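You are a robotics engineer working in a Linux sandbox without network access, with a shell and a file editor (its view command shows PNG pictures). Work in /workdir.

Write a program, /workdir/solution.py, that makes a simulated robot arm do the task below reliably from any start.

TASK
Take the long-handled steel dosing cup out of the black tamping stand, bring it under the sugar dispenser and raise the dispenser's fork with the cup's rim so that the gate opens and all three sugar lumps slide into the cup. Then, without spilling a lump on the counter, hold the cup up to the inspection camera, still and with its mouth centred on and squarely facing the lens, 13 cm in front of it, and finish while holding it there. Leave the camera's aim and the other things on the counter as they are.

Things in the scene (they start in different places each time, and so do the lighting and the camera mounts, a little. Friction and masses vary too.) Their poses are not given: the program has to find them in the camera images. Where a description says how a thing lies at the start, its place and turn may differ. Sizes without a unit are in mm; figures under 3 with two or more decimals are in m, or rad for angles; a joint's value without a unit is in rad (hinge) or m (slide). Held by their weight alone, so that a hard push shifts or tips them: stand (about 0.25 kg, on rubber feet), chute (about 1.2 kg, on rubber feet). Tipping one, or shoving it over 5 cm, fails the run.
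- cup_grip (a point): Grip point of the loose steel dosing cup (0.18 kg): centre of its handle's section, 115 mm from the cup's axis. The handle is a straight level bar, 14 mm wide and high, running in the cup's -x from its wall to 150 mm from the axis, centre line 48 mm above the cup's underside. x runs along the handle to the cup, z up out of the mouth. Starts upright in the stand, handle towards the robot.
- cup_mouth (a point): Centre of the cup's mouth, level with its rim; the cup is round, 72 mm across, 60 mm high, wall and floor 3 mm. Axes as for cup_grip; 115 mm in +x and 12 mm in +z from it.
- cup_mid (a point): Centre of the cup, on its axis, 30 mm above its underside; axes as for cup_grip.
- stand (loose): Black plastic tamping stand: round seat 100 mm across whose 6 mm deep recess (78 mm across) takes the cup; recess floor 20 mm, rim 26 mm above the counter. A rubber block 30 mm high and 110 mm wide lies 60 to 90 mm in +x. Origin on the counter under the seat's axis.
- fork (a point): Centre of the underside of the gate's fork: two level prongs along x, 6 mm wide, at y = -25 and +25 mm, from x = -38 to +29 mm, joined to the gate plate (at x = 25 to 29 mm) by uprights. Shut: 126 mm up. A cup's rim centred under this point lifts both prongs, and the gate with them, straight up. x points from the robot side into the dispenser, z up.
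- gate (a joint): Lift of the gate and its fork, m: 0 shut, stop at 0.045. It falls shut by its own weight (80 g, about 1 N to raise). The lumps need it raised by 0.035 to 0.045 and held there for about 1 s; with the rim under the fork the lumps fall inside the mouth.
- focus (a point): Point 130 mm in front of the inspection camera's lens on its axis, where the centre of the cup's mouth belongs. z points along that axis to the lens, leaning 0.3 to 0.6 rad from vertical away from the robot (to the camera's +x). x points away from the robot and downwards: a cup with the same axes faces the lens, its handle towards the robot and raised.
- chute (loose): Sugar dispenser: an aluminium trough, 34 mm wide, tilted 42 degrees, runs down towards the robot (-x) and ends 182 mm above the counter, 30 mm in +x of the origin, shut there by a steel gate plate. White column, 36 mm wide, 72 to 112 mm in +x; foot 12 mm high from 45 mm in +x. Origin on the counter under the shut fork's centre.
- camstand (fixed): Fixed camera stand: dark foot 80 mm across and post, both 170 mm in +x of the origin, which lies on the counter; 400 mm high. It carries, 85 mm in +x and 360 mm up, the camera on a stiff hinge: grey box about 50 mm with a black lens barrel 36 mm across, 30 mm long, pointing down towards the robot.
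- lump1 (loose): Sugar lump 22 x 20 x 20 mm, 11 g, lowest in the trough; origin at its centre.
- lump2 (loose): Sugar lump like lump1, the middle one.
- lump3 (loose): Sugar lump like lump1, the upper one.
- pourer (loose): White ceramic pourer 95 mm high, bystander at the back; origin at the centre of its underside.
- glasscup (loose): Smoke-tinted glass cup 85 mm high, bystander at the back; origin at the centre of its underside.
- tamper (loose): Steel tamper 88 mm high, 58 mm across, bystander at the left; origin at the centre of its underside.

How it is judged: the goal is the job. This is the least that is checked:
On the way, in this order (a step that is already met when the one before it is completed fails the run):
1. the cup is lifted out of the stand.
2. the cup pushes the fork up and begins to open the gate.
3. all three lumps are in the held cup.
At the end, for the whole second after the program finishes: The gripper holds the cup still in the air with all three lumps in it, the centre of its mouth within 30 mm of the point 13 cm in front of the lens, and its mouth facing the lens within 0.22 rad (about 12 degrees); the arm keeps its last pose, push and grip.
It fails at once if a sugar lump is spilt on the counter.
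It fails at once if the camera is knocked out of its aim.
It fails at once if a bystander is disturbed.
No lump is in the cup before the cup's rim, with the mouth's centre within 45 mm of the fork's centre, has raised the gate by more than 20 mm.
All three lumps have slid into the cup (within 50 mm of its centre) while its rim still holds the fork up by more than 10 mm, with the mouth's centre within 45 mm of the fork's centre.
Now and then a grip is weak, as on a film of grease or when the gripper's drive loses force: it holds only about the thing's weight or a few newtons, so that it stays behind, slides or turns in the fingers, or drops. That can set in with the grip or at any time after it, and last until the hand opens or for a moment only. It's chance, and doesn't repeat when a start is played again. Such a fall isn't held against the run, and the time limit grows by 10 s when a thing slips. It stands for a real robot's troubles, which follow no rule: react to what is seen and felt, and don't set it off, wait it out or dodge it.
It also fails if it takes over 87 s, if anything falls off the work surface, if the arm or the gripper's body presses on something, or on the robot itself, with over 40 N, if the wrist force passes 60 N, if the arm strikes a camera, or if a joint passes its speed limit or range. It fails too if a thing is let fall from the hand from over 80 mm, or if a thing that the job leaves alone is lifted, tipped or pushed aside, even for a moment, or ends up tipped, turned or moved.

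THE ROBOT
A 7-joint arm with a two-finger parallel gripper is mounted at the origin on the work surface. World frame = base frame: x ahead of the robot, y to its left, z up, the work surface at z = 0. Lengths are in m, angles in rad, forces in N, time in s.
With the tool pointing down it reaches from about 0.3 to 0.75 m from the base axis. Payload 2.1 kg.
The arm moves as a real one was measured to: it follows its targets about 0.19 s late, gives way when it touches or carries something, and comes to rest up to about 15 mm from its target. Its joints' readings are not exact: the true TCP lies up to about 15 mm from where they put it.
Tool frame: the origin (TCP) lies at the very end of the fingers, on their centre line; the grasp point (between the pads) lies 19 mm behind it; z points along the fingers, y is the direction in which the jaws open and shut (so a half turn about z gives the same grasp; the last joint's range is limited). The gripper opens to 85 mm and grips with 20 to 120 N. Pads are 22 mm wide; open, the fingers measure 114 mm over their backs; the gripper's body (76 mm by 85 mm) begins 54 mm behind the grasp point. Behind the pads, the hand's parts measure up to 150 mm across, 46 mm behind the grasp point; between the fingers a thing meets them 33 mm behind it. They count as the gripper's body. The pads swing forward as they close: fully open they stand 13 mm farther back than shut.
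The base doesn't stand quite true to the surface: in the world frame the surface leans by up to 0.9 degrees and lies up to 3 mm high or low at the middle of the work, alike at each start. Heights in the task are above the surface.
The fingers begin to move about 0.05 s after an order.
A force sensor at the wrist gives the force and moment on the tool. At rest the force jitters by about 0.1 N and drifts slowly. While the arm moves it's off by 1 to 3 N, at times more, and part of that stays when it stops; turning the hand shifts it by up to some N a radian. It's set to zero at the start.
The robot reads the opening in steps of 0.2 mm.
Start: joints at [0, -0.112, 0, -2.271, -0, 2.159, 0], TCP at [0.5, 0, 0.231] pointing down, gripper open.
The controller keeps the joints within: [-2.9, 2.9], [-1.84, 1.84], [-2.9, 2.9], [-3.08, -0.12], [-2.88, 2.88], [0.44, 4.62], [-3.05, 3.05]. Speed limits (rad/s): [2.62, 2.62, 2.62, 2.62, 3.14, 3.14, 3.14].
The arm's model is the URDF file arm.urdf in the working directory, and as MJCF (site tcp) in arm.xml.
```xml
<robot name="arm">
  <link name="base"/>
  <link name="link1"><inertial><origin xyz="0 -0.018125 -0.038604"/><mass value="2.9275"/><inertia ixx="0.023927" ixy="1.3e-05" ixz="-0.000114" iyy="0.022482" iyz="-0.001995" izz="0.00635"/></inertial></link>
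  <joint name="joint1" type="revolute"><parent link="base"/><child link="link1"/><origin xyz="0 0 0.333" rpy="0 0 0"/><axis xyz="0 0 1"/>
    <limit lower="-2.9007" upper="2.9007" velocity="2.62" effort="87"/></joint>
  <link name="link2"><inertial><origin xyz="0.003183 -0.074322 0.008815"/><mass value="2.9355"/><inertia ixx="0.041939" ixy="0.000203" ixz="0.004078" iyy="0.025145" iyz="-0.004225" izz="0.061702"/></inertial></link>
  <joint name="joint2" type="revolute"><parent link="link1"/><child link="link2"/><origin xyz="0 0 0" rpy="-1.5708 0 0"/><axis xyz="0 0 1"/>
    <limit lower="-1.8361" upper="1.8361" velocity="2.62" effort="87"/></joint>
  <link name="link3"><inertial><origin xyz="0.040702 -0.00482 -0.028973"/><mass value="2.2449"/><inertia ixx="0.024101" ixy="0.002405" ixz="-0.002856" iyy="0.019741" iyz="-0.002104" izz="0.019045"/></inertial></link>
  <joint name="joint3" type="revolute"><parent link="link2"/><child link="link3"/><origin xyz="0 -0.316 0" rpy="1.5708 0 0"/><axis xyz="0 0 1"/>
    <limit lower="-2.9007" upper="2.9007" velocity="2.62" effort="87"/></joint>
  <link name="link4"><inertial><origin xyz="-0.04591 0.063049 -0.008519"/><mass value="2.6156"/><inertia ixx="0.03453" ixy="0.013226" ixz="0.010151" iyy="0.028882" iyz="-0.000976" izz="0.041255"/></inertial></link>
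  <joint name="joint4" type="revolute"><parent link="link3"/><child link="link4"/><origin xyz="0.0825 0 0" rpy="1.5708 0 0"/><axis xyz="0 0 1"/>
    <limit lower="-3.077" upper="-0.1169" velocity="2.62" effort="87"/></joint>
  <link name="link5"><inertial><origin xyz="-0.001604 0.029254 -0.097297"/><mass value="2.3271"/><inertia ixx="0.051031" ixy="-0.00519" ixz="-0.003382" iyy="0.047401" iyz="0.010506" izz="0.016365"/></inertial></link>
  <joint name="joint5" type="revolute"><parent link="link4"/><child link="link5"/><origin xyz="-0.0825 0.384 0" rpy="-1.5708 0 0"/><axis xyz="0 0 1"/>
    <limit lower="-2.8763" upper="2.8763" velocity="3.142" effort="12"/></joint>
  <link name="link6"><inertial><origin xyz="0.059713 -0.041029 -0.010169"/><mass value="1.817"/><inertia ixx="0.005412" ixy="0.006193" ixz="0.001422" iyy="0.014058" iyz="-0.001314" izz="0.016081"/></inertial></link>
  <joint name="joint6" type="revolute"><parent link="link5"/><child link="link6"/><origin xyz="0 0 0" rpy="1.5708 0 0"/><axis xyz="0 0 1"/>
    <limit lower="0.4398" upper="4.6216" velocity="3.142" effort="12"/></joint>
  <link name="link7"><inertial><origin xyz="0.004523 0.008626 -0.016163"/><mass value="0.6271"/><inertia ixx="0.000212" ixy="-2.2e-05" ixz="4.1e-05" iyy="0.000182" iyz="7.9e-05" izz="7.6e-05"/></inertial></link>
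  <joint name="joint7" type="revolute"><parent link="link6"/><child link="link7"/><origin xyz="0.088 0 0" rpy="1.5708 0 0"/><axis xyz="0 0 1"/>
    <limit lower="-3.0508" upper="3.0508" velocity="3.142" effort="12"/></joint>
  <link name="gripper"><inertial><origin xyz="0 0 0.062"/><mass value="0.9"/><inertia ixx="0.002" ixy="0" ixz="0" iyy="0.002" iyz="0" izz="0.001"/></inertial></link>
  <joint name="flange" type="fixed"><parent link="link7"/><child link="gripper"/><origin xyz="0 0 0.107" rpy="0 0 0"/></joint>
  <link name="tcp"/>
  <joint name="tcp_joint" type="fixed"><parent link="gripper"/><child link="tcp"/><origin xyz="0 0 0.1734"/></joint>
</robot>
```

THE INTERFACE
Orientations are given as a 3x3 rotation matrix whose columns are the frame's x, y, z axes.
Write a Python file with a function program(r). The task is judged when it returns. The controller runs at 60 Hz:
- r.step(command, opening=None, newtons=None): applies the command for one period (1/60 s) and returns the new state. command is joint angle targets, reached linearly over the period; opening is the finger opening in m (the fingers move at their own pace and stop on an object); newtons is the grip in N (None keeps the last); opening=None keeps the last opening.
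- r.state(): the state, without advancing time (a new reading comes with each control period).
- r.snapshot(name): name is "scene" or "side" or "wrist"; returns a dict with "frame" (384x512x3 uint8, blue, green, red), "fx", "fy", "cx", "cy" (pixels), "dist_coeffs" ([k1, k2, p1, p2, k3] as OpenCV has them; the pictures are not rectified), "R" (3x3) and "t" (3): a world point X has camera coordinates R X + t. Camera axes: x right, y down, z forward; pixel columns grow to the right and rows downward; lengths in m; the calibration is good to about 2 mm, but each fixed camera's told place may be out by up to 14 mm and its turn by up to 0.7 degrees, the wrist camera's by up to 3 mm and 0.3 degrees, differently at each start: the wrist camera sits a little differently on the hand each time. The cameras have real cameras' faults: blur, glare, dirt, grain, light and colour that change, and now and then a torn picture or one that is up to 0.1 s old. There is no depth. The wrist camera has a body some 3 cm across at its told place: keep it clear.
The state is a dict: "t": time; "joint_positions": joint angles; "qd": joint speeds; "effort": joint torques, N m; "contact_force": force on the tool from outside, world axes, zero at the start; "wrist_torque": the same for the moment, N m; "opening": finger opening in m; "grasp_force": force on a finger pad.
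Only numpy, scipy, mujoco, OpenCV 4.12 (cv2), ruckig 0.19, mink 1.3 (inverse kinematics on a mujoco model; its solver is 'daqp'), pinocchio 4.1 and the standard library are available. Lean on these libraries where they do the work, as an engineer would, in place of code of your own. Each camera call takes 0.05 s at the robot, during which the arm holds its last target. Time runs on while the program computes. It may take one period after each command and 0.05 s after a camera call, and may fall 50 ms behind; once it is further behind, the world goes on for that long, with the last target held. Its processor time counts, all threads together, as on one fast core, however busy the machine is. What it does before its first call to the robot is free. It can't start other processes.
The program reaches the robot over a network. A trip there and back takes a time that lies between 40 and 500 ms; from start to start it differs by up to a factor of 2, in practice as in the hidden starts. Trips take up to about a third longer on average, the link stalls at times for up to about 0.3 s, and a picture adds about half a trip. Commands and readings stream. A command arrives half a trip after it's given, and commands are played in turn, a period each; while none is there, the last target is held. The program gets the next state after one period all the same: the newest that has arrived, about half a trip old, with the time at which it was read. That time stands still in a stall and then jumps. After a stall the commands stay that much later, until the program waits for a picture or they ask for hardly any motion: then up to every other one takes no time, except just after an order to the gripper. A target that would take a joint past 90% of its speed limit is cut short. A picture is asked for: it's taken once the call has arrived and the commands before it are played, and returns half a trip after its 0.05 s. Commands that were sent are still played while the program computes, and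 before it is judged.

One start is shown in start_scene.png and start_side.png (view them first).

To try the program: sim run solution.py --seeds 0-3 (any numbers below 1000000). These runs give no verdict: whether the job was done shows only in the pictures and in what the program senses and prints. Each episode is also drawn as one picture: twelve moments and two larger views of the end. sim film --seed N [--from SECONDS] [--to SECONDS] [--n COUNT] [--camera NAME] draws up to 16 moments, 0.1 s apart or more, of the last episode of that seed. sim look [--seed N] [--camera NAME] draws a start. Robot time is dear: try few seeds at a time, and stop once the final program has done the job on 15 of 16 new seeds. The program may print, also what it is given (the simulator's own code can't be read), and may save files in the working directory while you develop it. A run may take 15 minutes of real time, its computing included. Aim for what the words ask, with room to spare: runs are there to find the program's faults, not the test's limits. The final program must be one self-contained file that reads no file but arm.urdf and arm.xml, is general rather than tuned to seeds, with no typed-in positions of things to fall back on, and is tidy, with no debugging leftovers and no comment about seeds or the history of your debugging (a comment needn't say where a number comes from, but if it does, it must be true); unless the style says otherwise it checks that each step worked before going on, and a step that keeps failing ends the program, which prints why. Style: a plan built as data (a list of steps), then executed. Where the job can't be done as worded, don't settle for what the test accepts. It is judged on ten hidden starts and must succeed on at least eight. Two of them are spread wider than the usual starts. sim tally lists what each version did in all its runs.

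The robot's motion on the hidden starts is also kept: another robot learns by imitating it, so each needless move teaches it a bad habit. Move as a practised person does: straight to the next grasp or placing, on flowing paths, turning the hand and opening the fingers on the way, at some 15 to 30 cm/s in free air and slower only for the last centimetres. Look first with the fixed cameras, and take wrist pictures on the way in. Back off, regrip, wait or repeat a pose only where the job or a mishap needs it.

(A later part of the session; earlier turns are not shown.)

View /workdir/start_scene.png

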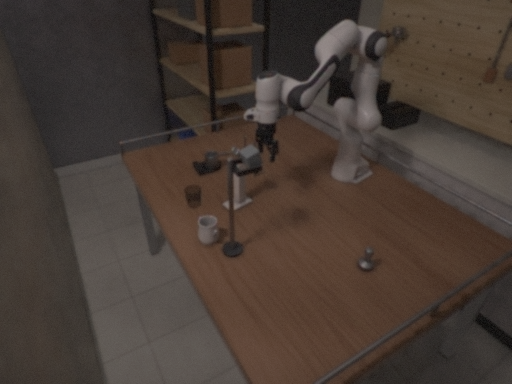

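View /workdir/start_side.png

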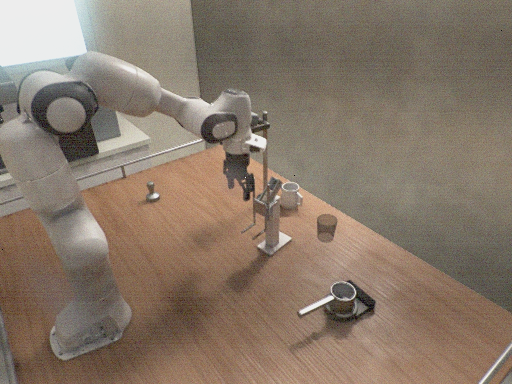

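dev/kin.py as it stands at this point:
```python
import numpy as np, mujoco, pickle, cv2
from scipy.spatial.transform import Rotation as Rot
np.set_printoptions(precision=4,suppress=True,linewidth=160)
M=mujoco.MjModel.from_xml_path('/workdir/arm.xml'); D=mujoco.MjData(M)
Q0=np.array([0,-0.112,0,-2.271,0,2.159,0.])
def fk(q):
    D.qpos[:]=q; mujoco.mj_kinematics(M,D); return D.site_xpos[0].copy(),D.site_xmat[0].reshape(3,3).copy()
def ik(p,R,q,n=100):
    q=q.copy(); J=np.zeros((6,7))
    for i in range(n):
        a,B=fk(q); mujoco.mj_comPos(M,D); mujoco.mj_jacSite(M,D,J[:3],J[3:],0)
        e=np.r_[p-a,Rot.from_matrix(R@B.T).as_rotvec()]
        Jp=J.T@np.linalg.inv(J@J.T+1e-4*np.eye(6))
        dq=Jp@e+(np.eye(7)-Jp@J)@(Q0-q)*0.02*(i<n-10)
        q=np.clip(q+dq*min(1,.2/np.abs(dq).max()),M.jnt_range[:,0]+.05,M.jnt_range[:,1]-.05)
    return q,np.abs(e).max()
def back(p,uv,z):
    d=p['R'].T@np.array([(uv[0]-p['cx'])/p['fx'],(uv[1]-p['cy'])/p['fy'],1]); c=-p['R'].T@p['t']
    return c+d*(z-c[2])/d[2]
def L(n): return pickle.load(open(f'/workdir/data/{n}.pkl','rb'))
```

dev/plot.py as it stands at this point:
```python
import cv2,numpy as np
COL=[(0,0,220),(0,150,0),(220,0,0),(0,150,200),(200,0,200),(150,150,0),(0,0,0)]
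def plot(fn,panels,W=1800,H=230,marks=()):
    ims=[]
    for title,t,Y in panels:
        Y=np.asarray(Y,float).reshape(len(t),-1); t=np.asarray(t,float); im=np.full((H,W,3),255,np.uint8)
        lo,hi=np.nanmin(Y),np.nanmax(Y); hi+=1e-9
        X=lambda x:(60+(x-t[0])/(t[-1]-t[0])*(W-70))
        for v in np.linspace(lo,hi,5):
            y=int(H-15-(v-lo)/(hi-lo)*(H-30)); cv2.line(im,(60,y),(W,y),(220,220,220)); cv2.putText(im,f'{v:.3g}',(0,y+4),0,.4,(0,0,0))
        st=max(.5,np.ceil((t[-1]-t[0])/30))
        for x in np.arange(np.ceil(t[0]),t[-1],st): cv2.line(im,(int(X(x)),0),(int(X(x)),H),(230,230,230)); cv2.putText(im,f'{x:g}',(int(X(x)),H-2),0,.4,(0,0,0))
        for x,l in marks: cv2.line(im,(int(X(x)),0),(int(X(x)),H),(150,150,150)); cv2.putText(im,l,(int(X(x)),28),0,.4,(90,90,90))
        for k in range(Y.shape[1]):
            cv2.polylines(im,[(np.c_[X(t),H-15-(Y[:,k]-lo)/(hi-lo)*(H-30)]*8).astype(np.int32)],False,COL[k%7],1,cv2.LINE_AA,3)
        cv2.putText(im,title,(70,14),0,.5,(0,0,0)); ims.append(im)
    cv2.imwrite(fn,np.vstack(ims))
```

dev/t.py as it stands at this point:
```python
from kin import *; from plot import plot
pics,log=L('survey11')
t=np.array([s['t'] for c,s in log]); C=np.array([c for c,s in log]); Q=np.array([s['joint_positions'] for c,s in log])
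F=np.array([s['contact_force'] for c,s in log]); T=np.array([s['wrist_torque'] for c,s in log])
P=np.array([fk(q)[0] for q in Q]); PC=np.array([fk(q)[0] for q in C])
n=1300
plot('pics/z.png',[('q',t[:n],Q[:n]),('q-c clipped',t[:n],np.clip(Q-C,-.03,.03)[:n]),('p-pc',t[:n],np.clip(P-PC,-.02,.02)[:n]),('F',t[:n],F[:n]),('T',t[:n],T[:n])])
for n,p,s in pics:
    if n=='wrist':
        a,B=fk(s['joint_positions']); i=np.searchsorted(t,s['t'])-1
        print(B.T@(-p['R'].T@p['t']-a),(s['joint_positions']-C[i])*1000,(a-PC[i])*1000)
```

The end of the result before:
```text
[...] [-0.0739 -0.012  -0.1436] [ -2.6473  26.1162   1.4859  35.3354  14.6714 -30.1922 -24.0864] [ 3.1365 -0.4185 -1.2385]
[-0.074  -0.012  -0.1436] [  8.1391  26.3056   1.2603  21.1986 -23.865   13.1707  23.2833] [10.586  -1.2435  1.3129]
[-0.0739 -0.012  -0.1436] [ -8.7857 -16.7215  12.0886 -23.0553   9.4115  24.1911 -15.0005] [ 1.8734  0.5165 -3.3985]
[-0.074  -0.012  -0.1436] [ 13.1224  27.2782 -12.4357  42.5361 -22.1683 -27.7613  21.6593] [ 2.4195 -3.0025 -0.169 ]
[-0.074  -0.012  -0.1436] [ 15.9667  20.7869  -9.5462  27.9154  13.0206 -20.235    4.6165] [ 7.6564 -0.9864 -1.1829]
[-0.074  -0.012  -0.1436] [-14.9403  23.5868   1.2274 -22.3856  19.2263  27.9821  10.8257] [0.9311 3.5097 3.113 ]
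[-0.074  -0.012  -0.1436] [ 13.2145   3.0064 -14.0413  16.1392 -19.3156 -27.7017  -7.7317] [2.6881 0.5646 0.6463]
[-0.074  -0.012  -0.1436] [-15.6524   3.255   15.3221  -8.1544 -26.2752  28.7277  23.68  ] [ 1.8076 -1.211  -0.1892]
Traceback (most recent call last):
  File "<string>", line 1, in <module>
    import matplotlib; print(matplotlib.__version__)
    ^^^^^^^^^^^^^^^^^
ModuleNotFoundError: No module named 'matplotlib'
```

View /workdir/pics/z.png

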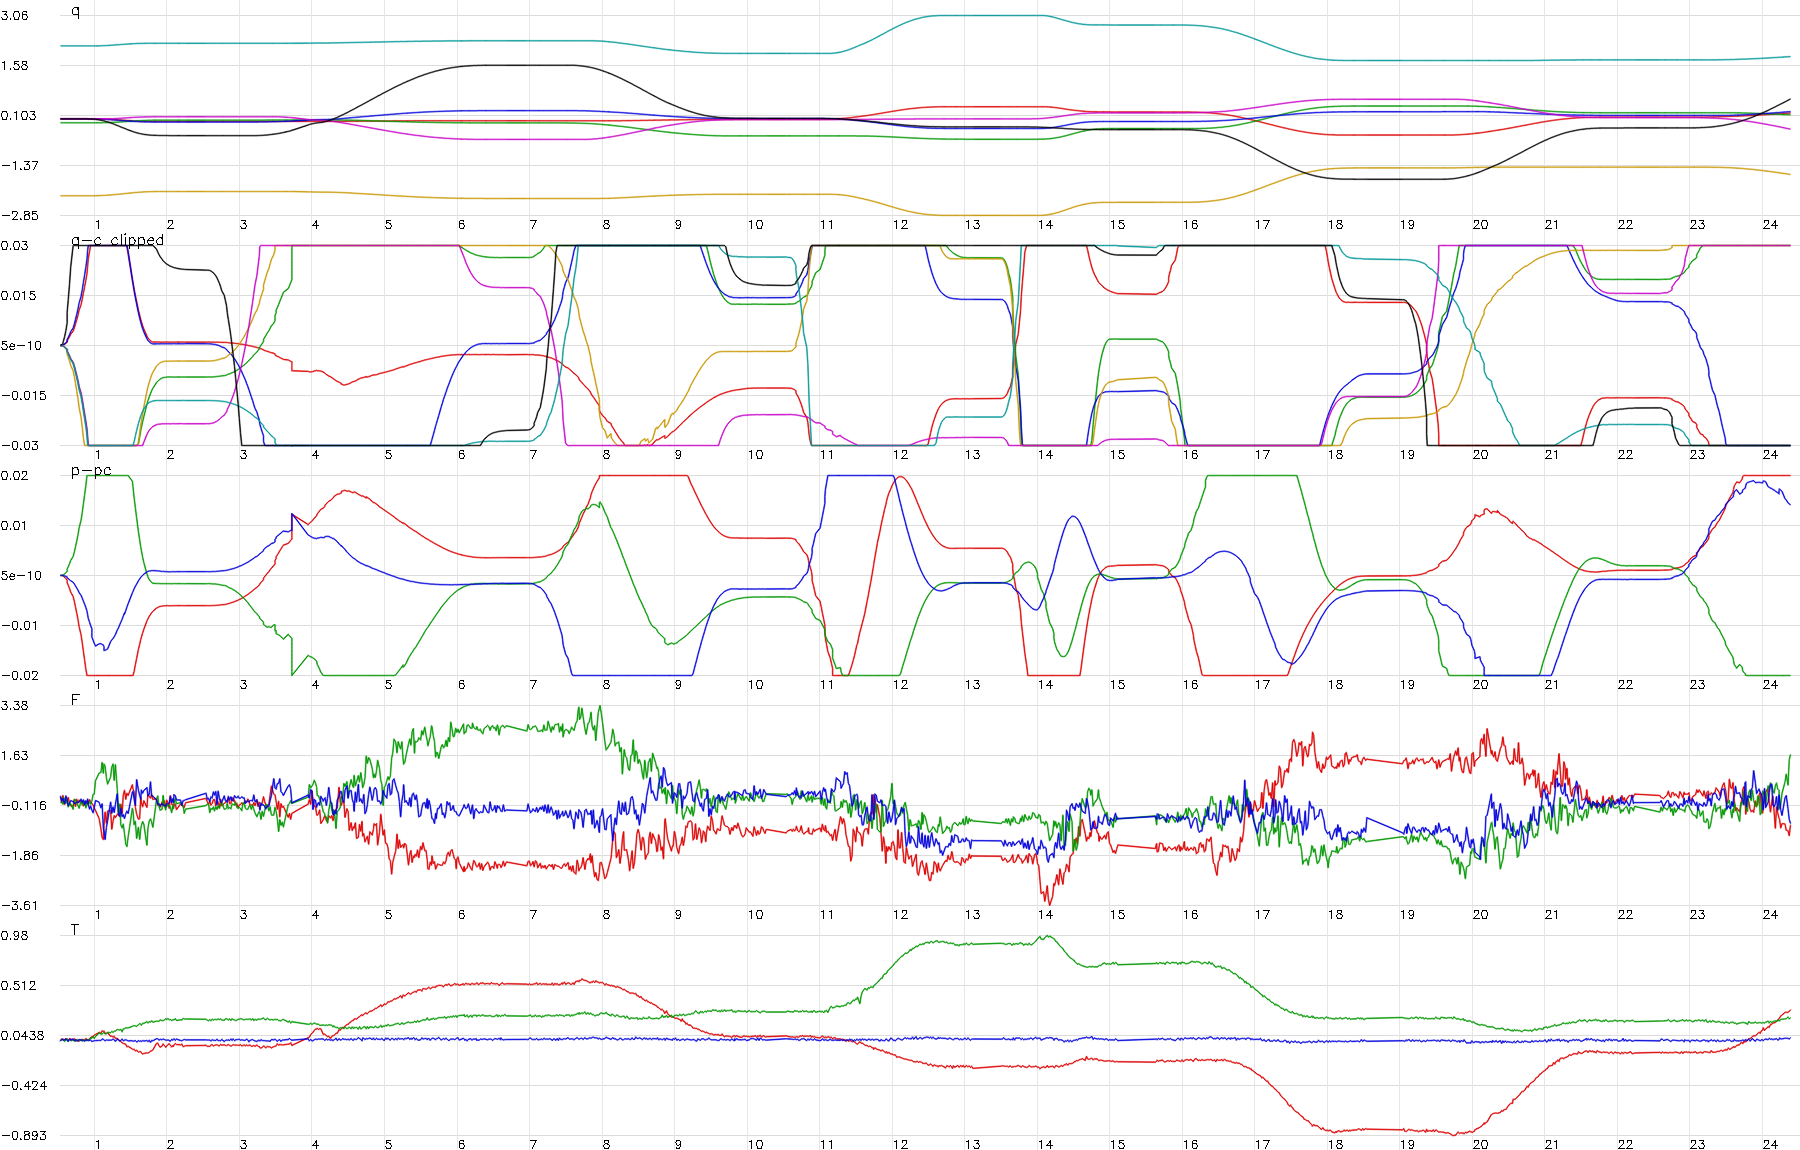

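```bash
cd /workdir; cat > dev/ident.py <<'E'
from kin import *; from plot import plot
from scipy.signal import savgol_filter
pics,log=L('survey11')
t=np.array([s['t'] for c,s in log]); C=np.array([c for c,s in log]); Q=np.array([s['joint_positions'] for c,s in log])
V=np.array([s['qd'] for c,s in log]); E=np.array([s['effort'] for c,s in log])
G=[];Js=[];Ms=[]
for q,v in zip(Q,V):
    D.qpos[:]=q; D.qvel[:]=v; mujoco.mj_forward(M,D); G.append(D.qfrc_bias.copy()); J=np.zeros((6,7))
    mujoco.mj_jacBody(M,D,J[:3],J[3:],8); Js.append(J)
G=np.array(G); Js=np.array(Js); tau=E-G
print(np.round(np.diff(t)[:120]*60,1))
best=[]
for dl in range(4,16):
    Cd=np.vstack([np.tile(C[0],(dl,1)),C[:-dl]]); e=Cd-Q
    A=[];b=[]
    for i in range(0,len(t)):
        J=Js[i]; Kp=J[:3].T@J[:3]; Kr=J[3:].T@J[3:]
        A.append(np.c_[np.diag(e[i]),Kp@e[i],Kr@e[i],-np.diag(V[i]),-Kp@V[i],-Kr@V[i],np.eye(7)]); b.append(tau[i])
    A=np.vstack(A); b=np.concatenate(b); w=np.ones(len(b))
    for it in range(8):
        x=np.linalg.lstsq(A*w[:,None],b*w,rcond=None)[0]; r=b-A@x; w=1/np.sqrt(1+(r/.1)**2)
    print(dl,np.median(abs(r)).round(3),x.round(1))
n=1300
plot('pics/z.png',[(f'tau{j},10*v',t[:n],np.c_[tau[:n,j],np.clip(10*V[:n,j],-1,1)]) for j in range(7)],H=180)
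E
python dev/ident.py
```

View /workdir/pics/z.png

```text
[ 1.   1.   0.5  1.   1.   1.   0.   1.   1.   1.   2.   1.   1.   1.   1.   1.   1.5  1.   1.   1.   1.   1.   0.5  0.5  1.   1.   1.   0.   0.   1.   1.
  1.   3.   1.5  1.   1.   0.5  0.   1.   1.   1.   2.5  1.   1.   1.   1.   1.5  1.   1.   1.   1.   1.   1.   0.   0.   0.   1.   1.   1.   3.5  0.5  1.
  1.   1.   1.5  1.   1.   0.   0.5  1.   1.   2.5  1.   1.   0.   0.   1.   1.   1.   3.   1.   1.   1.   1.5  1.   1.   1.   1.   1.   1.   0.   1.   1.
  1.   0.5  0.   0.5  1.   1.   3.5  1.   1.   1.   1.  17.   1.   1.   1.   1.   1.   1.   1.   1.   1.   1.   1.   1.   1.   2.   1. ]
4 0.342 [  7.2  11.3   8.    9.3  12.   13.2  -1.8 100.    6.3   1.5   3.    0.9   2.3   2.    2.9  -0.9  23.5   1.9  -0.1  -0.9  -0.1  -0.3   0.2   0.   -0.2]
5 0.324 [  7.7  11.7   9.   10.6  13.5  16.   -2.  111.3   7.3   1.6   3.    1.2   2.7   2.3   3.5  -0.9  25.    2.1  -0.1  -0.9  -0.1  -0.3   0.2   0.   -0.1]
6 0.307 [  8.6  12.1  10.5  12.   15.4  17.7  -2.3 124.5   8.6   1.9   3.1   1.4   3.1   2.8   3.8  -1.   26.5   2.4  -0.1  -0.8  -0.1  -0.3   0.2  -0.   -0.1]
7 0.283 [ 10.   12.6  12.3  13.4  17.7  19.   -2.6 140.7  10.1   2.3   3.2   1.8   3.5   3.3   3.9  -1.   28.2   2.7  -0.1  -0.8  -0.2  -0.2   0.2  -0.   -0.1]
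8 0.261 [ 11.4  13.2  14.7  15.5  20.5  20.1  -2.8 157.4  11.8   2.6   3.3   2.3   4.    3.9   3.9  -1.   29.4   3.   -0.   -0.7  -0.2  -0.2   0.2  -0.   -0.1]
9 0.24 [ 13.1  14.   17.7  18.6  24.   20.7  -3.1 174.9  13.5   2.9   3.4   2.9   4.9   4.5   3.7  -1.   30.    3.2   0.   -0.7  -0.2  -0.1   0.1  -0.1  -0.1]
10 0.219 [ 15.5  15.5  21.3  21.8  27.7  21.   -3.2 193.6  14.8   3.4   3.7   3.6   5.7   5.2   3.5  -1.   30.4   3.2   0.   -0.6  -0.2  -0.    0.1  -0.1  -0.1]
11 0.203 [ 17.8  17.3  25.4  24.1  30.4  21.4  -3.3 210.6  15.5   3.7   4.2   4.3   6.1   5.4   3.2  -0.9  30.2   3.1   0.   -0.5  -0.2  -0.    0.1  -0.1  -0.1]
12 0.184 [ 19.9  19.3  29.2  25.9  31.5  21.7  -3.5 228.6  15.9   3.9   4.7   4.7   6.3   5.1   2.9  -0.8  29.7   2.8   0.   -0.4  -0.3   0.    0.   -0.1  -0.1]
13 0.168 [ 21.3  22.1  32.7  26.9  32.1  22.   -4.  245.1  16.1   3.9   5.3   5.    6.2   4.8   2.6  -0.8  28.6   2.6   0.   -0.4  -0.3   0.    0.   -0.1  -0.1]
14 0.155 [ 23.9  25.6  36.   27.4  32.5  22.1  -4.8 260.8  16.3   4.2   6.1   5.1   6.    4.3   2.2  -0.9  26.9   2.4  -0.   -0.3  -0.2  -0.    0.   -0.1  -0.1]
15 0.154 [ 23.9  27.5  37.9  28.3  32.6  21.9  -5.7 267.4  16.4   3.8   6.3   4.9   5.7   3.9   1.9  -1.   23.9   2.1  -0.   -0.2  -0.2  -0.    0.   -0.1  -0.2]
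```

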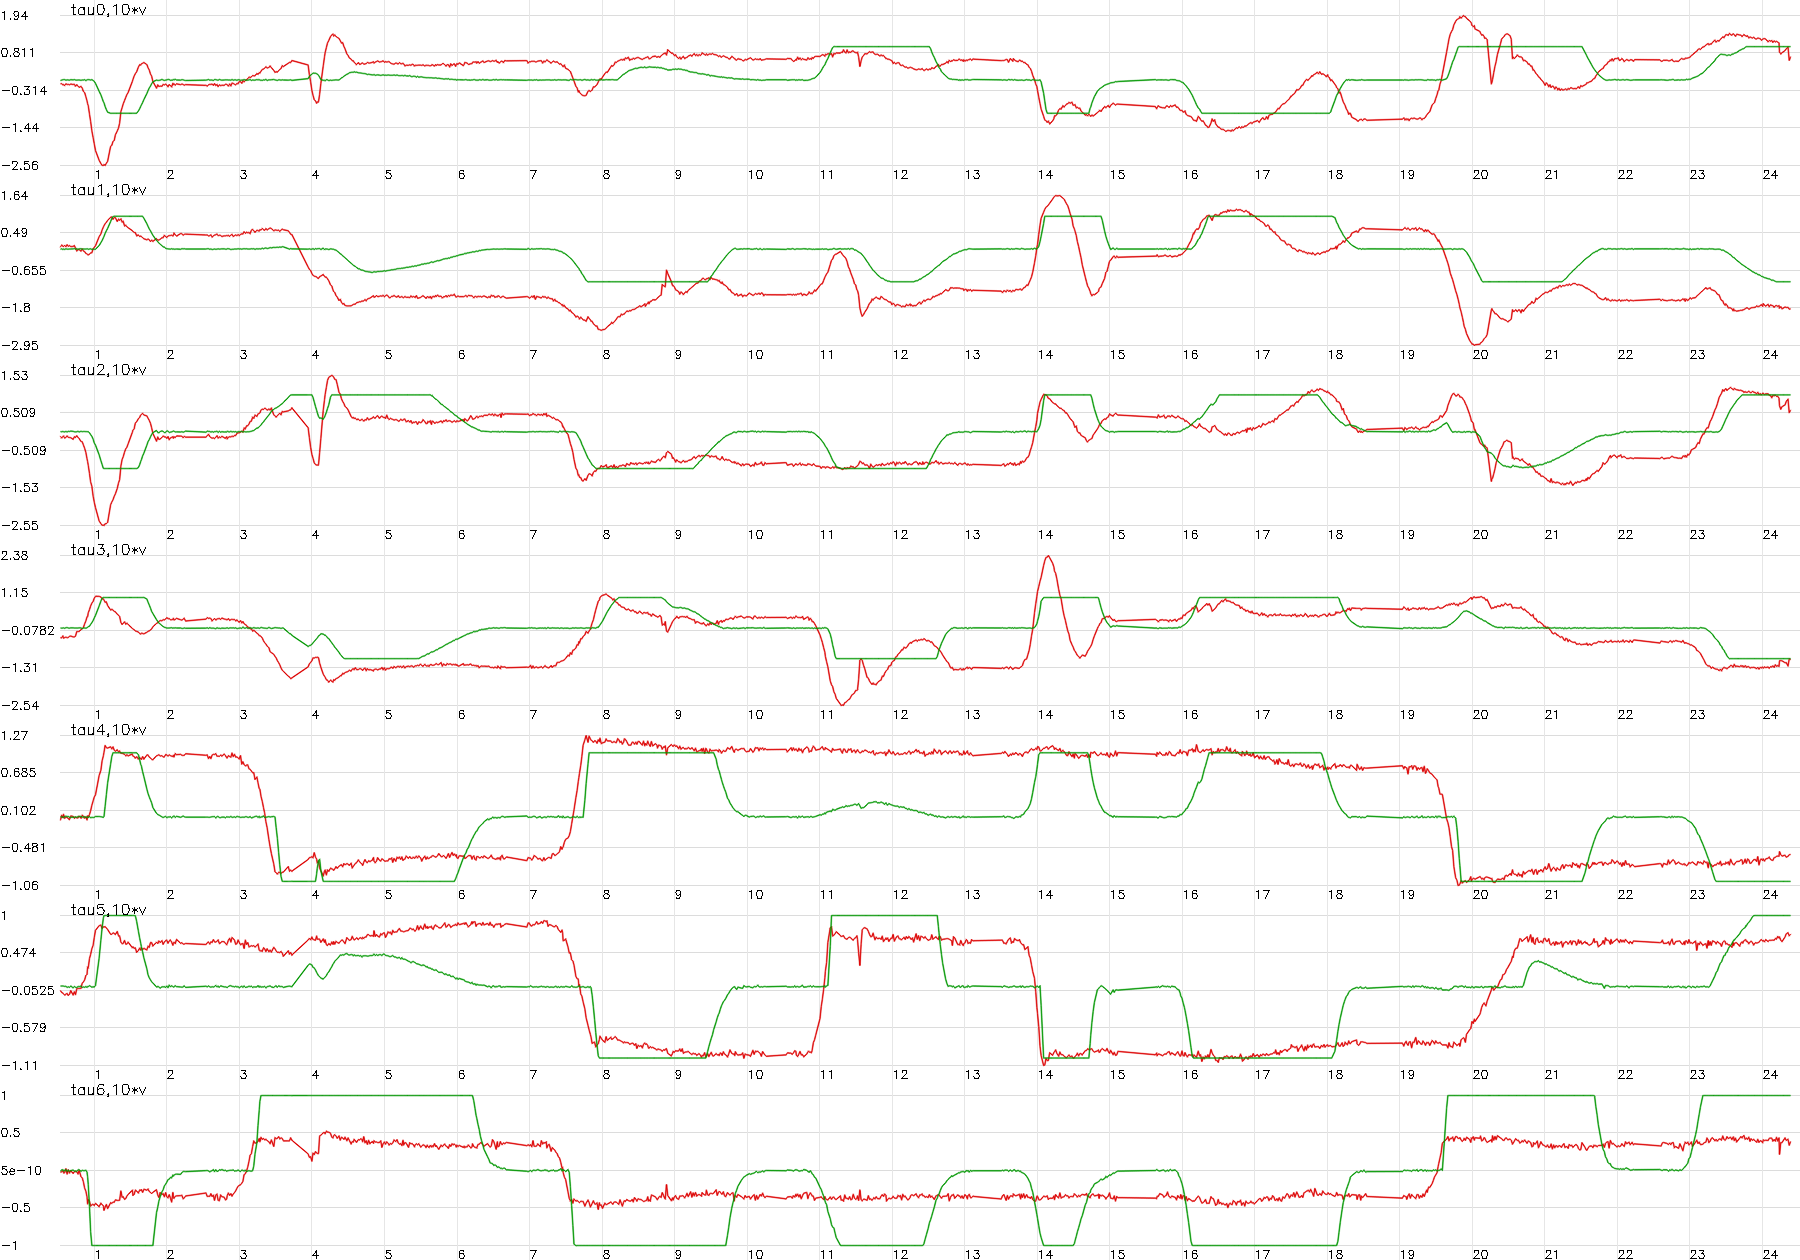

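```bash
cd /workdir; cat > dev/ident2.py <<'E'
from kin import *
pics,log=L('survey11')
t=np.array([s['t'] for c,s in log]); C=np.array([c for c,s in log]); Q=np.array([s['joint_positions'] for c,s in log])
V=np.array([s['qd'] for c,s in log]); E=np.array([s['effort'] for c,s in log])
rest=[i for i in range(40,len(t)) if np.abs(C[i]-C[i-38]).max()<1e-9 and abs(V[i]).max()<.01]
print(len(rest))
for off in (0,0.1,0.1734):
  A=[];b=[]
  for i in rest:
    D.qpos[:]=Q[i]; D.qvel[:]=0; mujoco.mj_forward(M,D); J=np.zeros((6,7))
    mujoco.mj_jac(M,D,J[:3],J[3:],D.xpos[8]+D.xmat[8].reshape(3,3)[:,2]*off,8); e=C[i]-Q[i]
    A.append(np.c_[np.diag(e),J[:3].T@J[:3]@e,J[3:].T@J[3:]@e,np.eye(7)]); b.append(E[i]-D.qfrc_bias)
  A=np.vstack(A); b=np.concatenate(b); x=np.linalg.lstsq(A,b,rcond=None)[0]; r=(b-A@x).reshape(-1,7)
  print(off,x.round(2),r.std(0))
E
python dev/ident2.py
```

```text
118
0 [ 40.68  30.19  49.3   24.93  34.5   25.13  10.12 410.03  14.72  -0.14  -0.07  -0.14  -0.07   0.    -0.05  -0.04] [0.0873 0.1053 0.0484 0.1021 0.037  0.0284 0.0275]
0.1 [ 47.65  50.67  47.66  22.3   41.14  31.29  15.46 321.4    0.87  -0.18   0.01  -0.23  -0.07  -0.01   0.03  -0.  ] [0.2322 0.1558 0.2571 0.1691 0.11   0.0947 0.1179]
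0.1734 [ 50.56  57.44  44.65  25.53  43.28  32.81  17.96 184.43  -5.62  -0.2   -0.06  -0.27  -0.05  -0.01   0.02   0.02] [0.3203 0.1804 0.3602 0.2353 0.1425 0.0779 0.1713]
```

```bash
cd /workdir; cat > dev/t.py <<'E'
from kin import *
pics,log=L('survey11')
W=[p for n,p,s in pics if n=='wrist']
def crop(i,x,y,w=220,h=300,k=3):
    c=cv2.resize(W[i]['frame'][y:y+h,x:x+w],None,fx=k,fy=k,interpolation=cv2.INTER_CUBIC)
    cv2.putText(c,f'{i}: {x},{y}',(5,25),0,.8,(0,255,0),2); return c
cv2.imwrite('pics/z.png',np.vstack([np.hstack([crop(4,200,10),crop(5,180,20),crop(7,160,10)]),np.hstack([crop(9,150,20),crop(10,100,0),crop(12,80,0)])]))
E
python dev/t.py
```

View /workdir/pics/z.png

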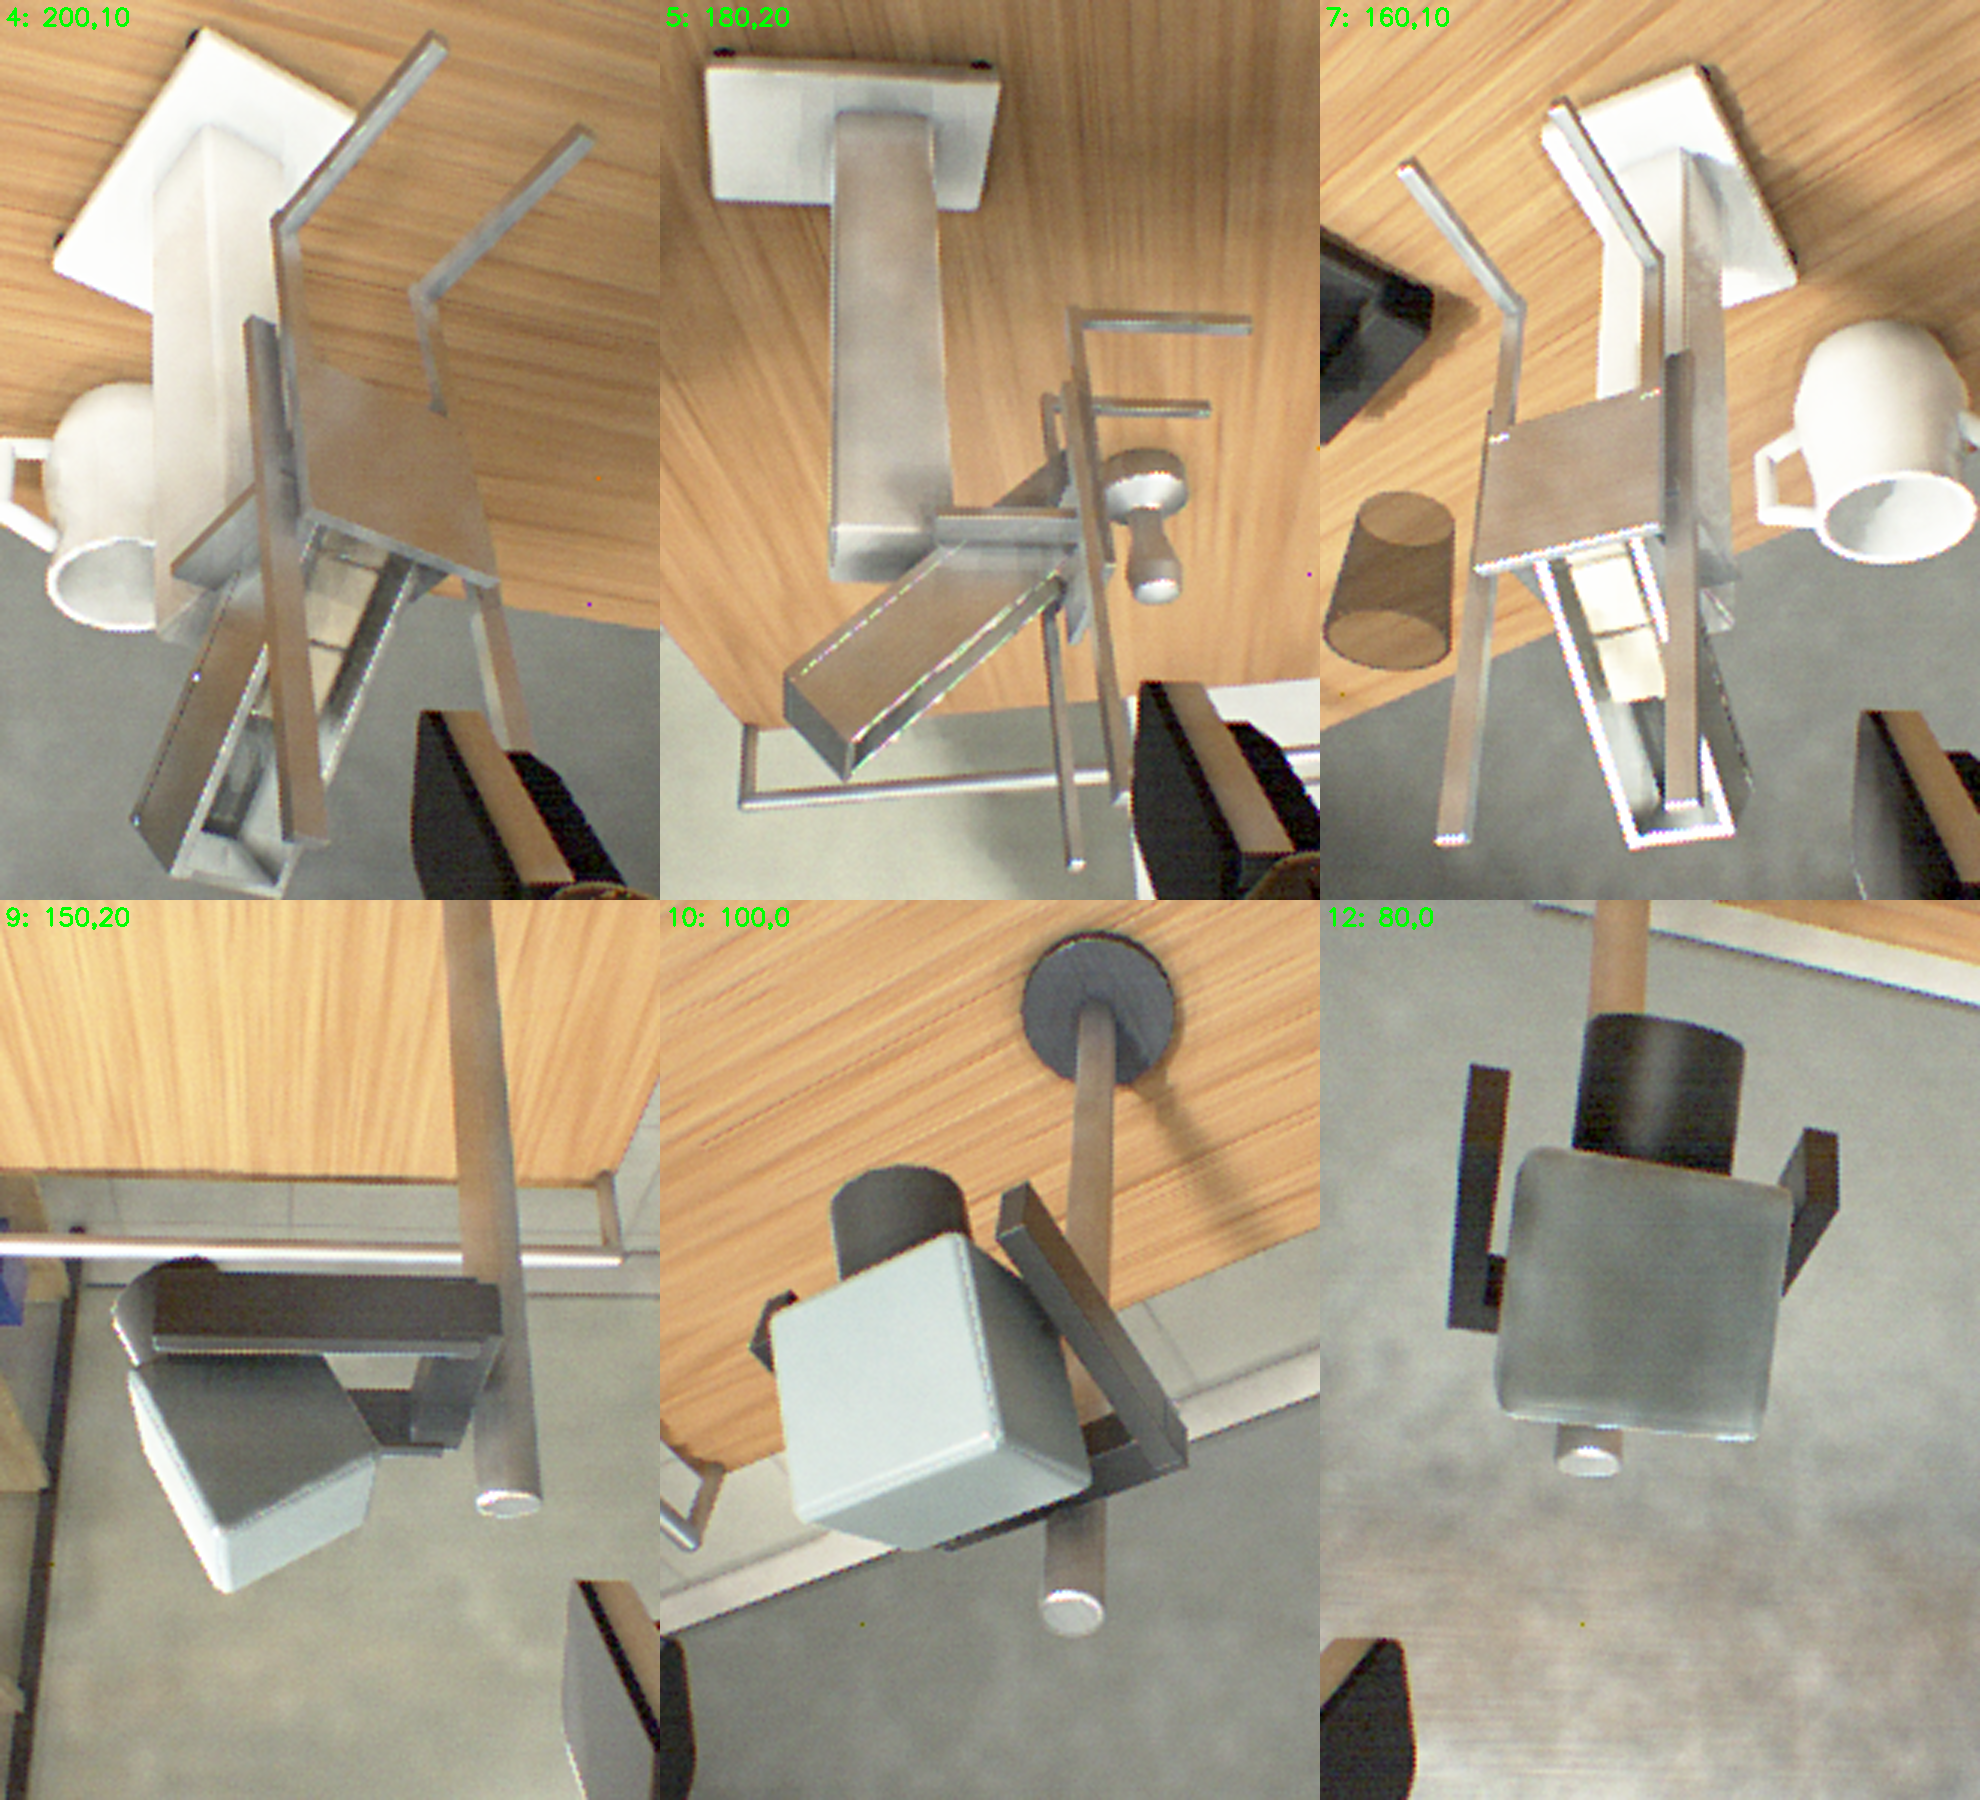

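```bash
cd /workdir; cat > dev/tri.py <<'E'
from kin import *
from scipy.optimize import least_squares
pics,log=L('survey11')
W=[p for n,p,s in pics if n=='wrist']
crop={4:(0,0,200,10),5:(660,0,180,20),7:(1320,0,160,10),9:(0,900,150,20),10:(660,900,100,0),12:(1320,900,80,0)}
def solve(obs,dims,pose):
    names=list(dims); views=list(obs)
    def res(x):
        d=dict(zip(names,x[3:])); d.update(np=np)
        d['H']=lambda a,b,c: np.array([85,0,360])+Rot.from_euler('y',d['tilt']).apply([a,b,c])
        r=[]; R=Rot.from_euler('z',x[2]).as_matrix()
        for k,v in enumerate(views):
            e=x[3+len(names)+6*k:][:6]; p=W[v]; ox,oy,x0,y0=crop[v]
            for ex,u,w in obs[v]:
                X=R@np.array(eval(ex,d),float)/1000+[x[0],x[1],0]; c=Rot.from_rotvec(e[3:]).apply(p['R']@X+p['t'])+e[:3]
                r+=[p['fx']*c[0]/c[2]+p['cx']-((u-ox+.5)/3-.5+x0),p['fy']*c[1]/c[2]+p['cy']-((w-oy+.5)/3-.5+y0)]
            r+=list(e[:3]/.005)+list(e[3:]/.01)
        return np.array(r)
    s=least_squares(res,np.r_[pose,list(dims.values()),np.zeros(6*len(views))],loss='soft_l1',x_scale='jac')
    print(s.x[:3],{n:round(float(v),2) for n,v in zip(names,s.x[3:])}); print(s.x[3+len(names):].reshape(-1,6)); print(s.fun.round(1))
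solve({4:[('-38,-25,zp',438,48),('-38,25,zp',586,137),('45,-w,12',207,40),('xf,-w,12',55,268),('72,-18,12',210,125),('27,-wg,zg',303,517),('27,wg,zg',497,586),('xr,-yr,zr0',255,318),('xr,-yr,zr1',305,843),('xt,-wt,zt',175,875),('xt,wt,zt',283,893),('xb,-wt,zb',132,822)],
5:[('-38,-25,zp',1251,328),('-38,25,zp',1211,410),('45,-w,12',1000,83),('xf,-w,12',706,68),('xf,w,12',714,200),('45,w,12',978,210),('112,-18,12',835,115),('72,-18,12',932,118),('112,-18,zc',832,527),('112,18,zc',831,578),('xb,-wt,zb',786,680),('xt,-wt,zt',850,742),('xt,wt,zt',846,779),('xb,wt,zb',785,718),('xr,-yr,zr0',1070,382),('xr,-yr,zr1',1122,800),('xr,yr,zr1',1076,863),('27,wg,zg',1075,642)],
7:[('-38,-25,zp',1408,168),('-38,25,zp',1560,108),('45,w,12',1695,75),('45,-w,12',1542,135),('xf,w,12',1795,285),('72,18,12',1683,152),('27,-wg,zg',1477,570),('27,wg,zg',1663,527),('25,-wg,zg0',1490,440),('25,wg,zg0',1660,390),('xr,-yr,zr1',1453,841),('xr,yr,zr1',1683,804),('xr,yr,zr0',1680,352),('xt,-wt,zt',1630,848),('xt,wt,zt',1733,833),('xb,wt,zb',1752,785)]},
dict(zp=130,w=35,xf=140,wg=28,zg=230,zg0=180,xr=27,yr=33,zr0=170,zr1=290,xt=100,zt=280,wt=20,xb=120,zb=260,zc=200),[.65,.2,-.3])
solve({9:[('170,0,zp',508,1502),('xa,ya,za0',157,1273),('xa,ya,za1',155,1337),('xa1,ya,za1',501,1338),('xa1,ya,za0',499,1283),('H(-a,b,c0)',130,1372),('H(-a,b,c1)',216,1532),('H(a,b,c1)',374,1458),('H(-a,-b,c1)',226,1592),('H(a,-b,c1)',362,1523)],
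10:[('170,0,10',1098,1010),('170,0,zp',1072,1612),('xa,ya,za0',1027,1182),('xa,ya,za1',1022,1228),('xa,yi,za1',999,1240),('xa1,ya,za1',1186,1466),('H(-a,b,c0)',960,1235),('H(-a,-b,c0)',770,1320),('H(-a,b,c1)',995,1440),('H(-a,-b,c1)',797,1515),('H(a,b,c1)',1090,1482),('H(a,-b,c1)',905,1550)],
12:[('170,0,zp',1589,1461),('H(-a,-b,c0)',1521,1147),('H(-a,b,c0)',1793,1187),('H(-a,-b,c1)',1496,1417),('H(-a,b,c1)',1760,1443),('xa,ya,za0',1838,1134),('xa,yi,za0',1806,1129),('xa,ya,za1',1838,1208),('xa,-ya,za0',1472,1065),('xa,-yi,za0',1510,1070),('xa1,-ya,za1',1449,1327)]},
dict(zp=400,xa=80,xa1=165,ya=38,yi=32,za0=350,za1=370,a=25,b=25,c0=0,c1=50,tilt=.45),[.62,-.38,.1])
E
python dev/tri.py
```

```text
[ 0.6089  0.1748 -0.2521] {'zp': 132.48, 'w': 34.59, 'xf': 165.75, 'wg': 28.6, 'zg': 233.92, 'zg0': 187.25, 'xr': 33.42, 'yr': 31.36, 'zr0': 165.45, 'zr1': 308.87, 'xt': 106.22, 'zt': 287.78, 'wt': 16.32, 'xb': 125.56, 'zb': 267.23, 'zc': 215.97}
[[ 0.0006  0.0047 -0.0013 -0.0106  0.0008 -0.0203]
 [ 0.0067  0.0011 -0.0032  0.0139 -0.0026 -0.0178]
 [ 0.0021  0.0068  0.0001 -0.0214  0.0038  0.0093]]
[ 0.   0.2 -0.1  0.2  0.4 -0.3  0.1  0.4 -0.9 -2.4  0.3 -0.9 -0.9 -0.   1.6  0.6 -0.1 -0.1 -0.6 -0.3 -0.2  1.5  1.1  0.1  0.1  0.9 -0.3 -1.1  0.1 -2.  -0.7
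 -0.4 -0.6  0.1  0.5  0.4 -0.1  1.4  0.5  0.3  0.7 -0.1  0.7 -1.4  0.1 -1.2  0.2 -0.6 -0.3  0.7 -0.4 -1.7  0.1 -0.   0.1  0.8  0.3  0.  -1.  -0.1  0.1 -0.6
  0.3  0.9 -0.6  0.7  1.3  0.2 -0.6  1.4 -0.3 -1.8  0.   0.1 -0.4 -0.   0.5  0.3 -1.   0.9  0.1  0.1  0.2 -2.8  0.2  0.7 -0.  -0.  -0.4 -0.1  0.1  0.  -0.
 -0.5  0.5  0.5  0.  -0.6  0.  -0.9 -0.3 -0.5 -0.   1.1  0.4  1.4  0.  -2.1  0.4  0.9]
[ 0.6015 -0.3874  0.0157] {'zp': 399.93, 'xa': 73.0, 'xa1': 163.78, 'ya': 39.84, 'yi': 32.36, 'za0': 349.83, 'za1': 368.44, 'a': 22.94, 'b': 27.53, 'c0': 1.92, 'c1': 54.5, 'tilt': 0.49}
[[-0.0005  0.0127 -0.0015 -0.0067  0.0035 -0.0037]
 [ 0.0011  0.0056 -0.0016 -0.0028 -0.0102 -0.0076]
 [ 0.001   0.0052 -0.0035  0.0082 -0.004  -0.0019]]
[-0.4  0.2  0.7  0.2  0.  -0.5  0.   0.4 -0.9 -1.8  0.3 -1.   0.2  1.5  0.3  0.1 -0.2  0.1 -0.2  0.1 -0.1  2.5 -0.3 -0.7  0.3 -0.4  0.4  0.  -0.7 -0.9 -0.
  1.  -0.1 -0.3 -1.4 -0.2  0.2  0.7 -0.3 -0.5  0.7 -0.4  0.9 -0.3 -0.6  0.7 -0.1  0.5  1.  -0.3  0.2  1.1 -0.3 -0.3 -1.  -0.8  0.   0.4  1.2  0.1  0.3  2.6
 -0.9 -1.9 -0.2 -0.8  0.   0.3  0.1 -0.1  0.1 -0.7 -0.4 -0.4 -0.6  0.4  0.6  0.7  0.2  1.  -0.7  0.8 -0.4 -0.2]
```

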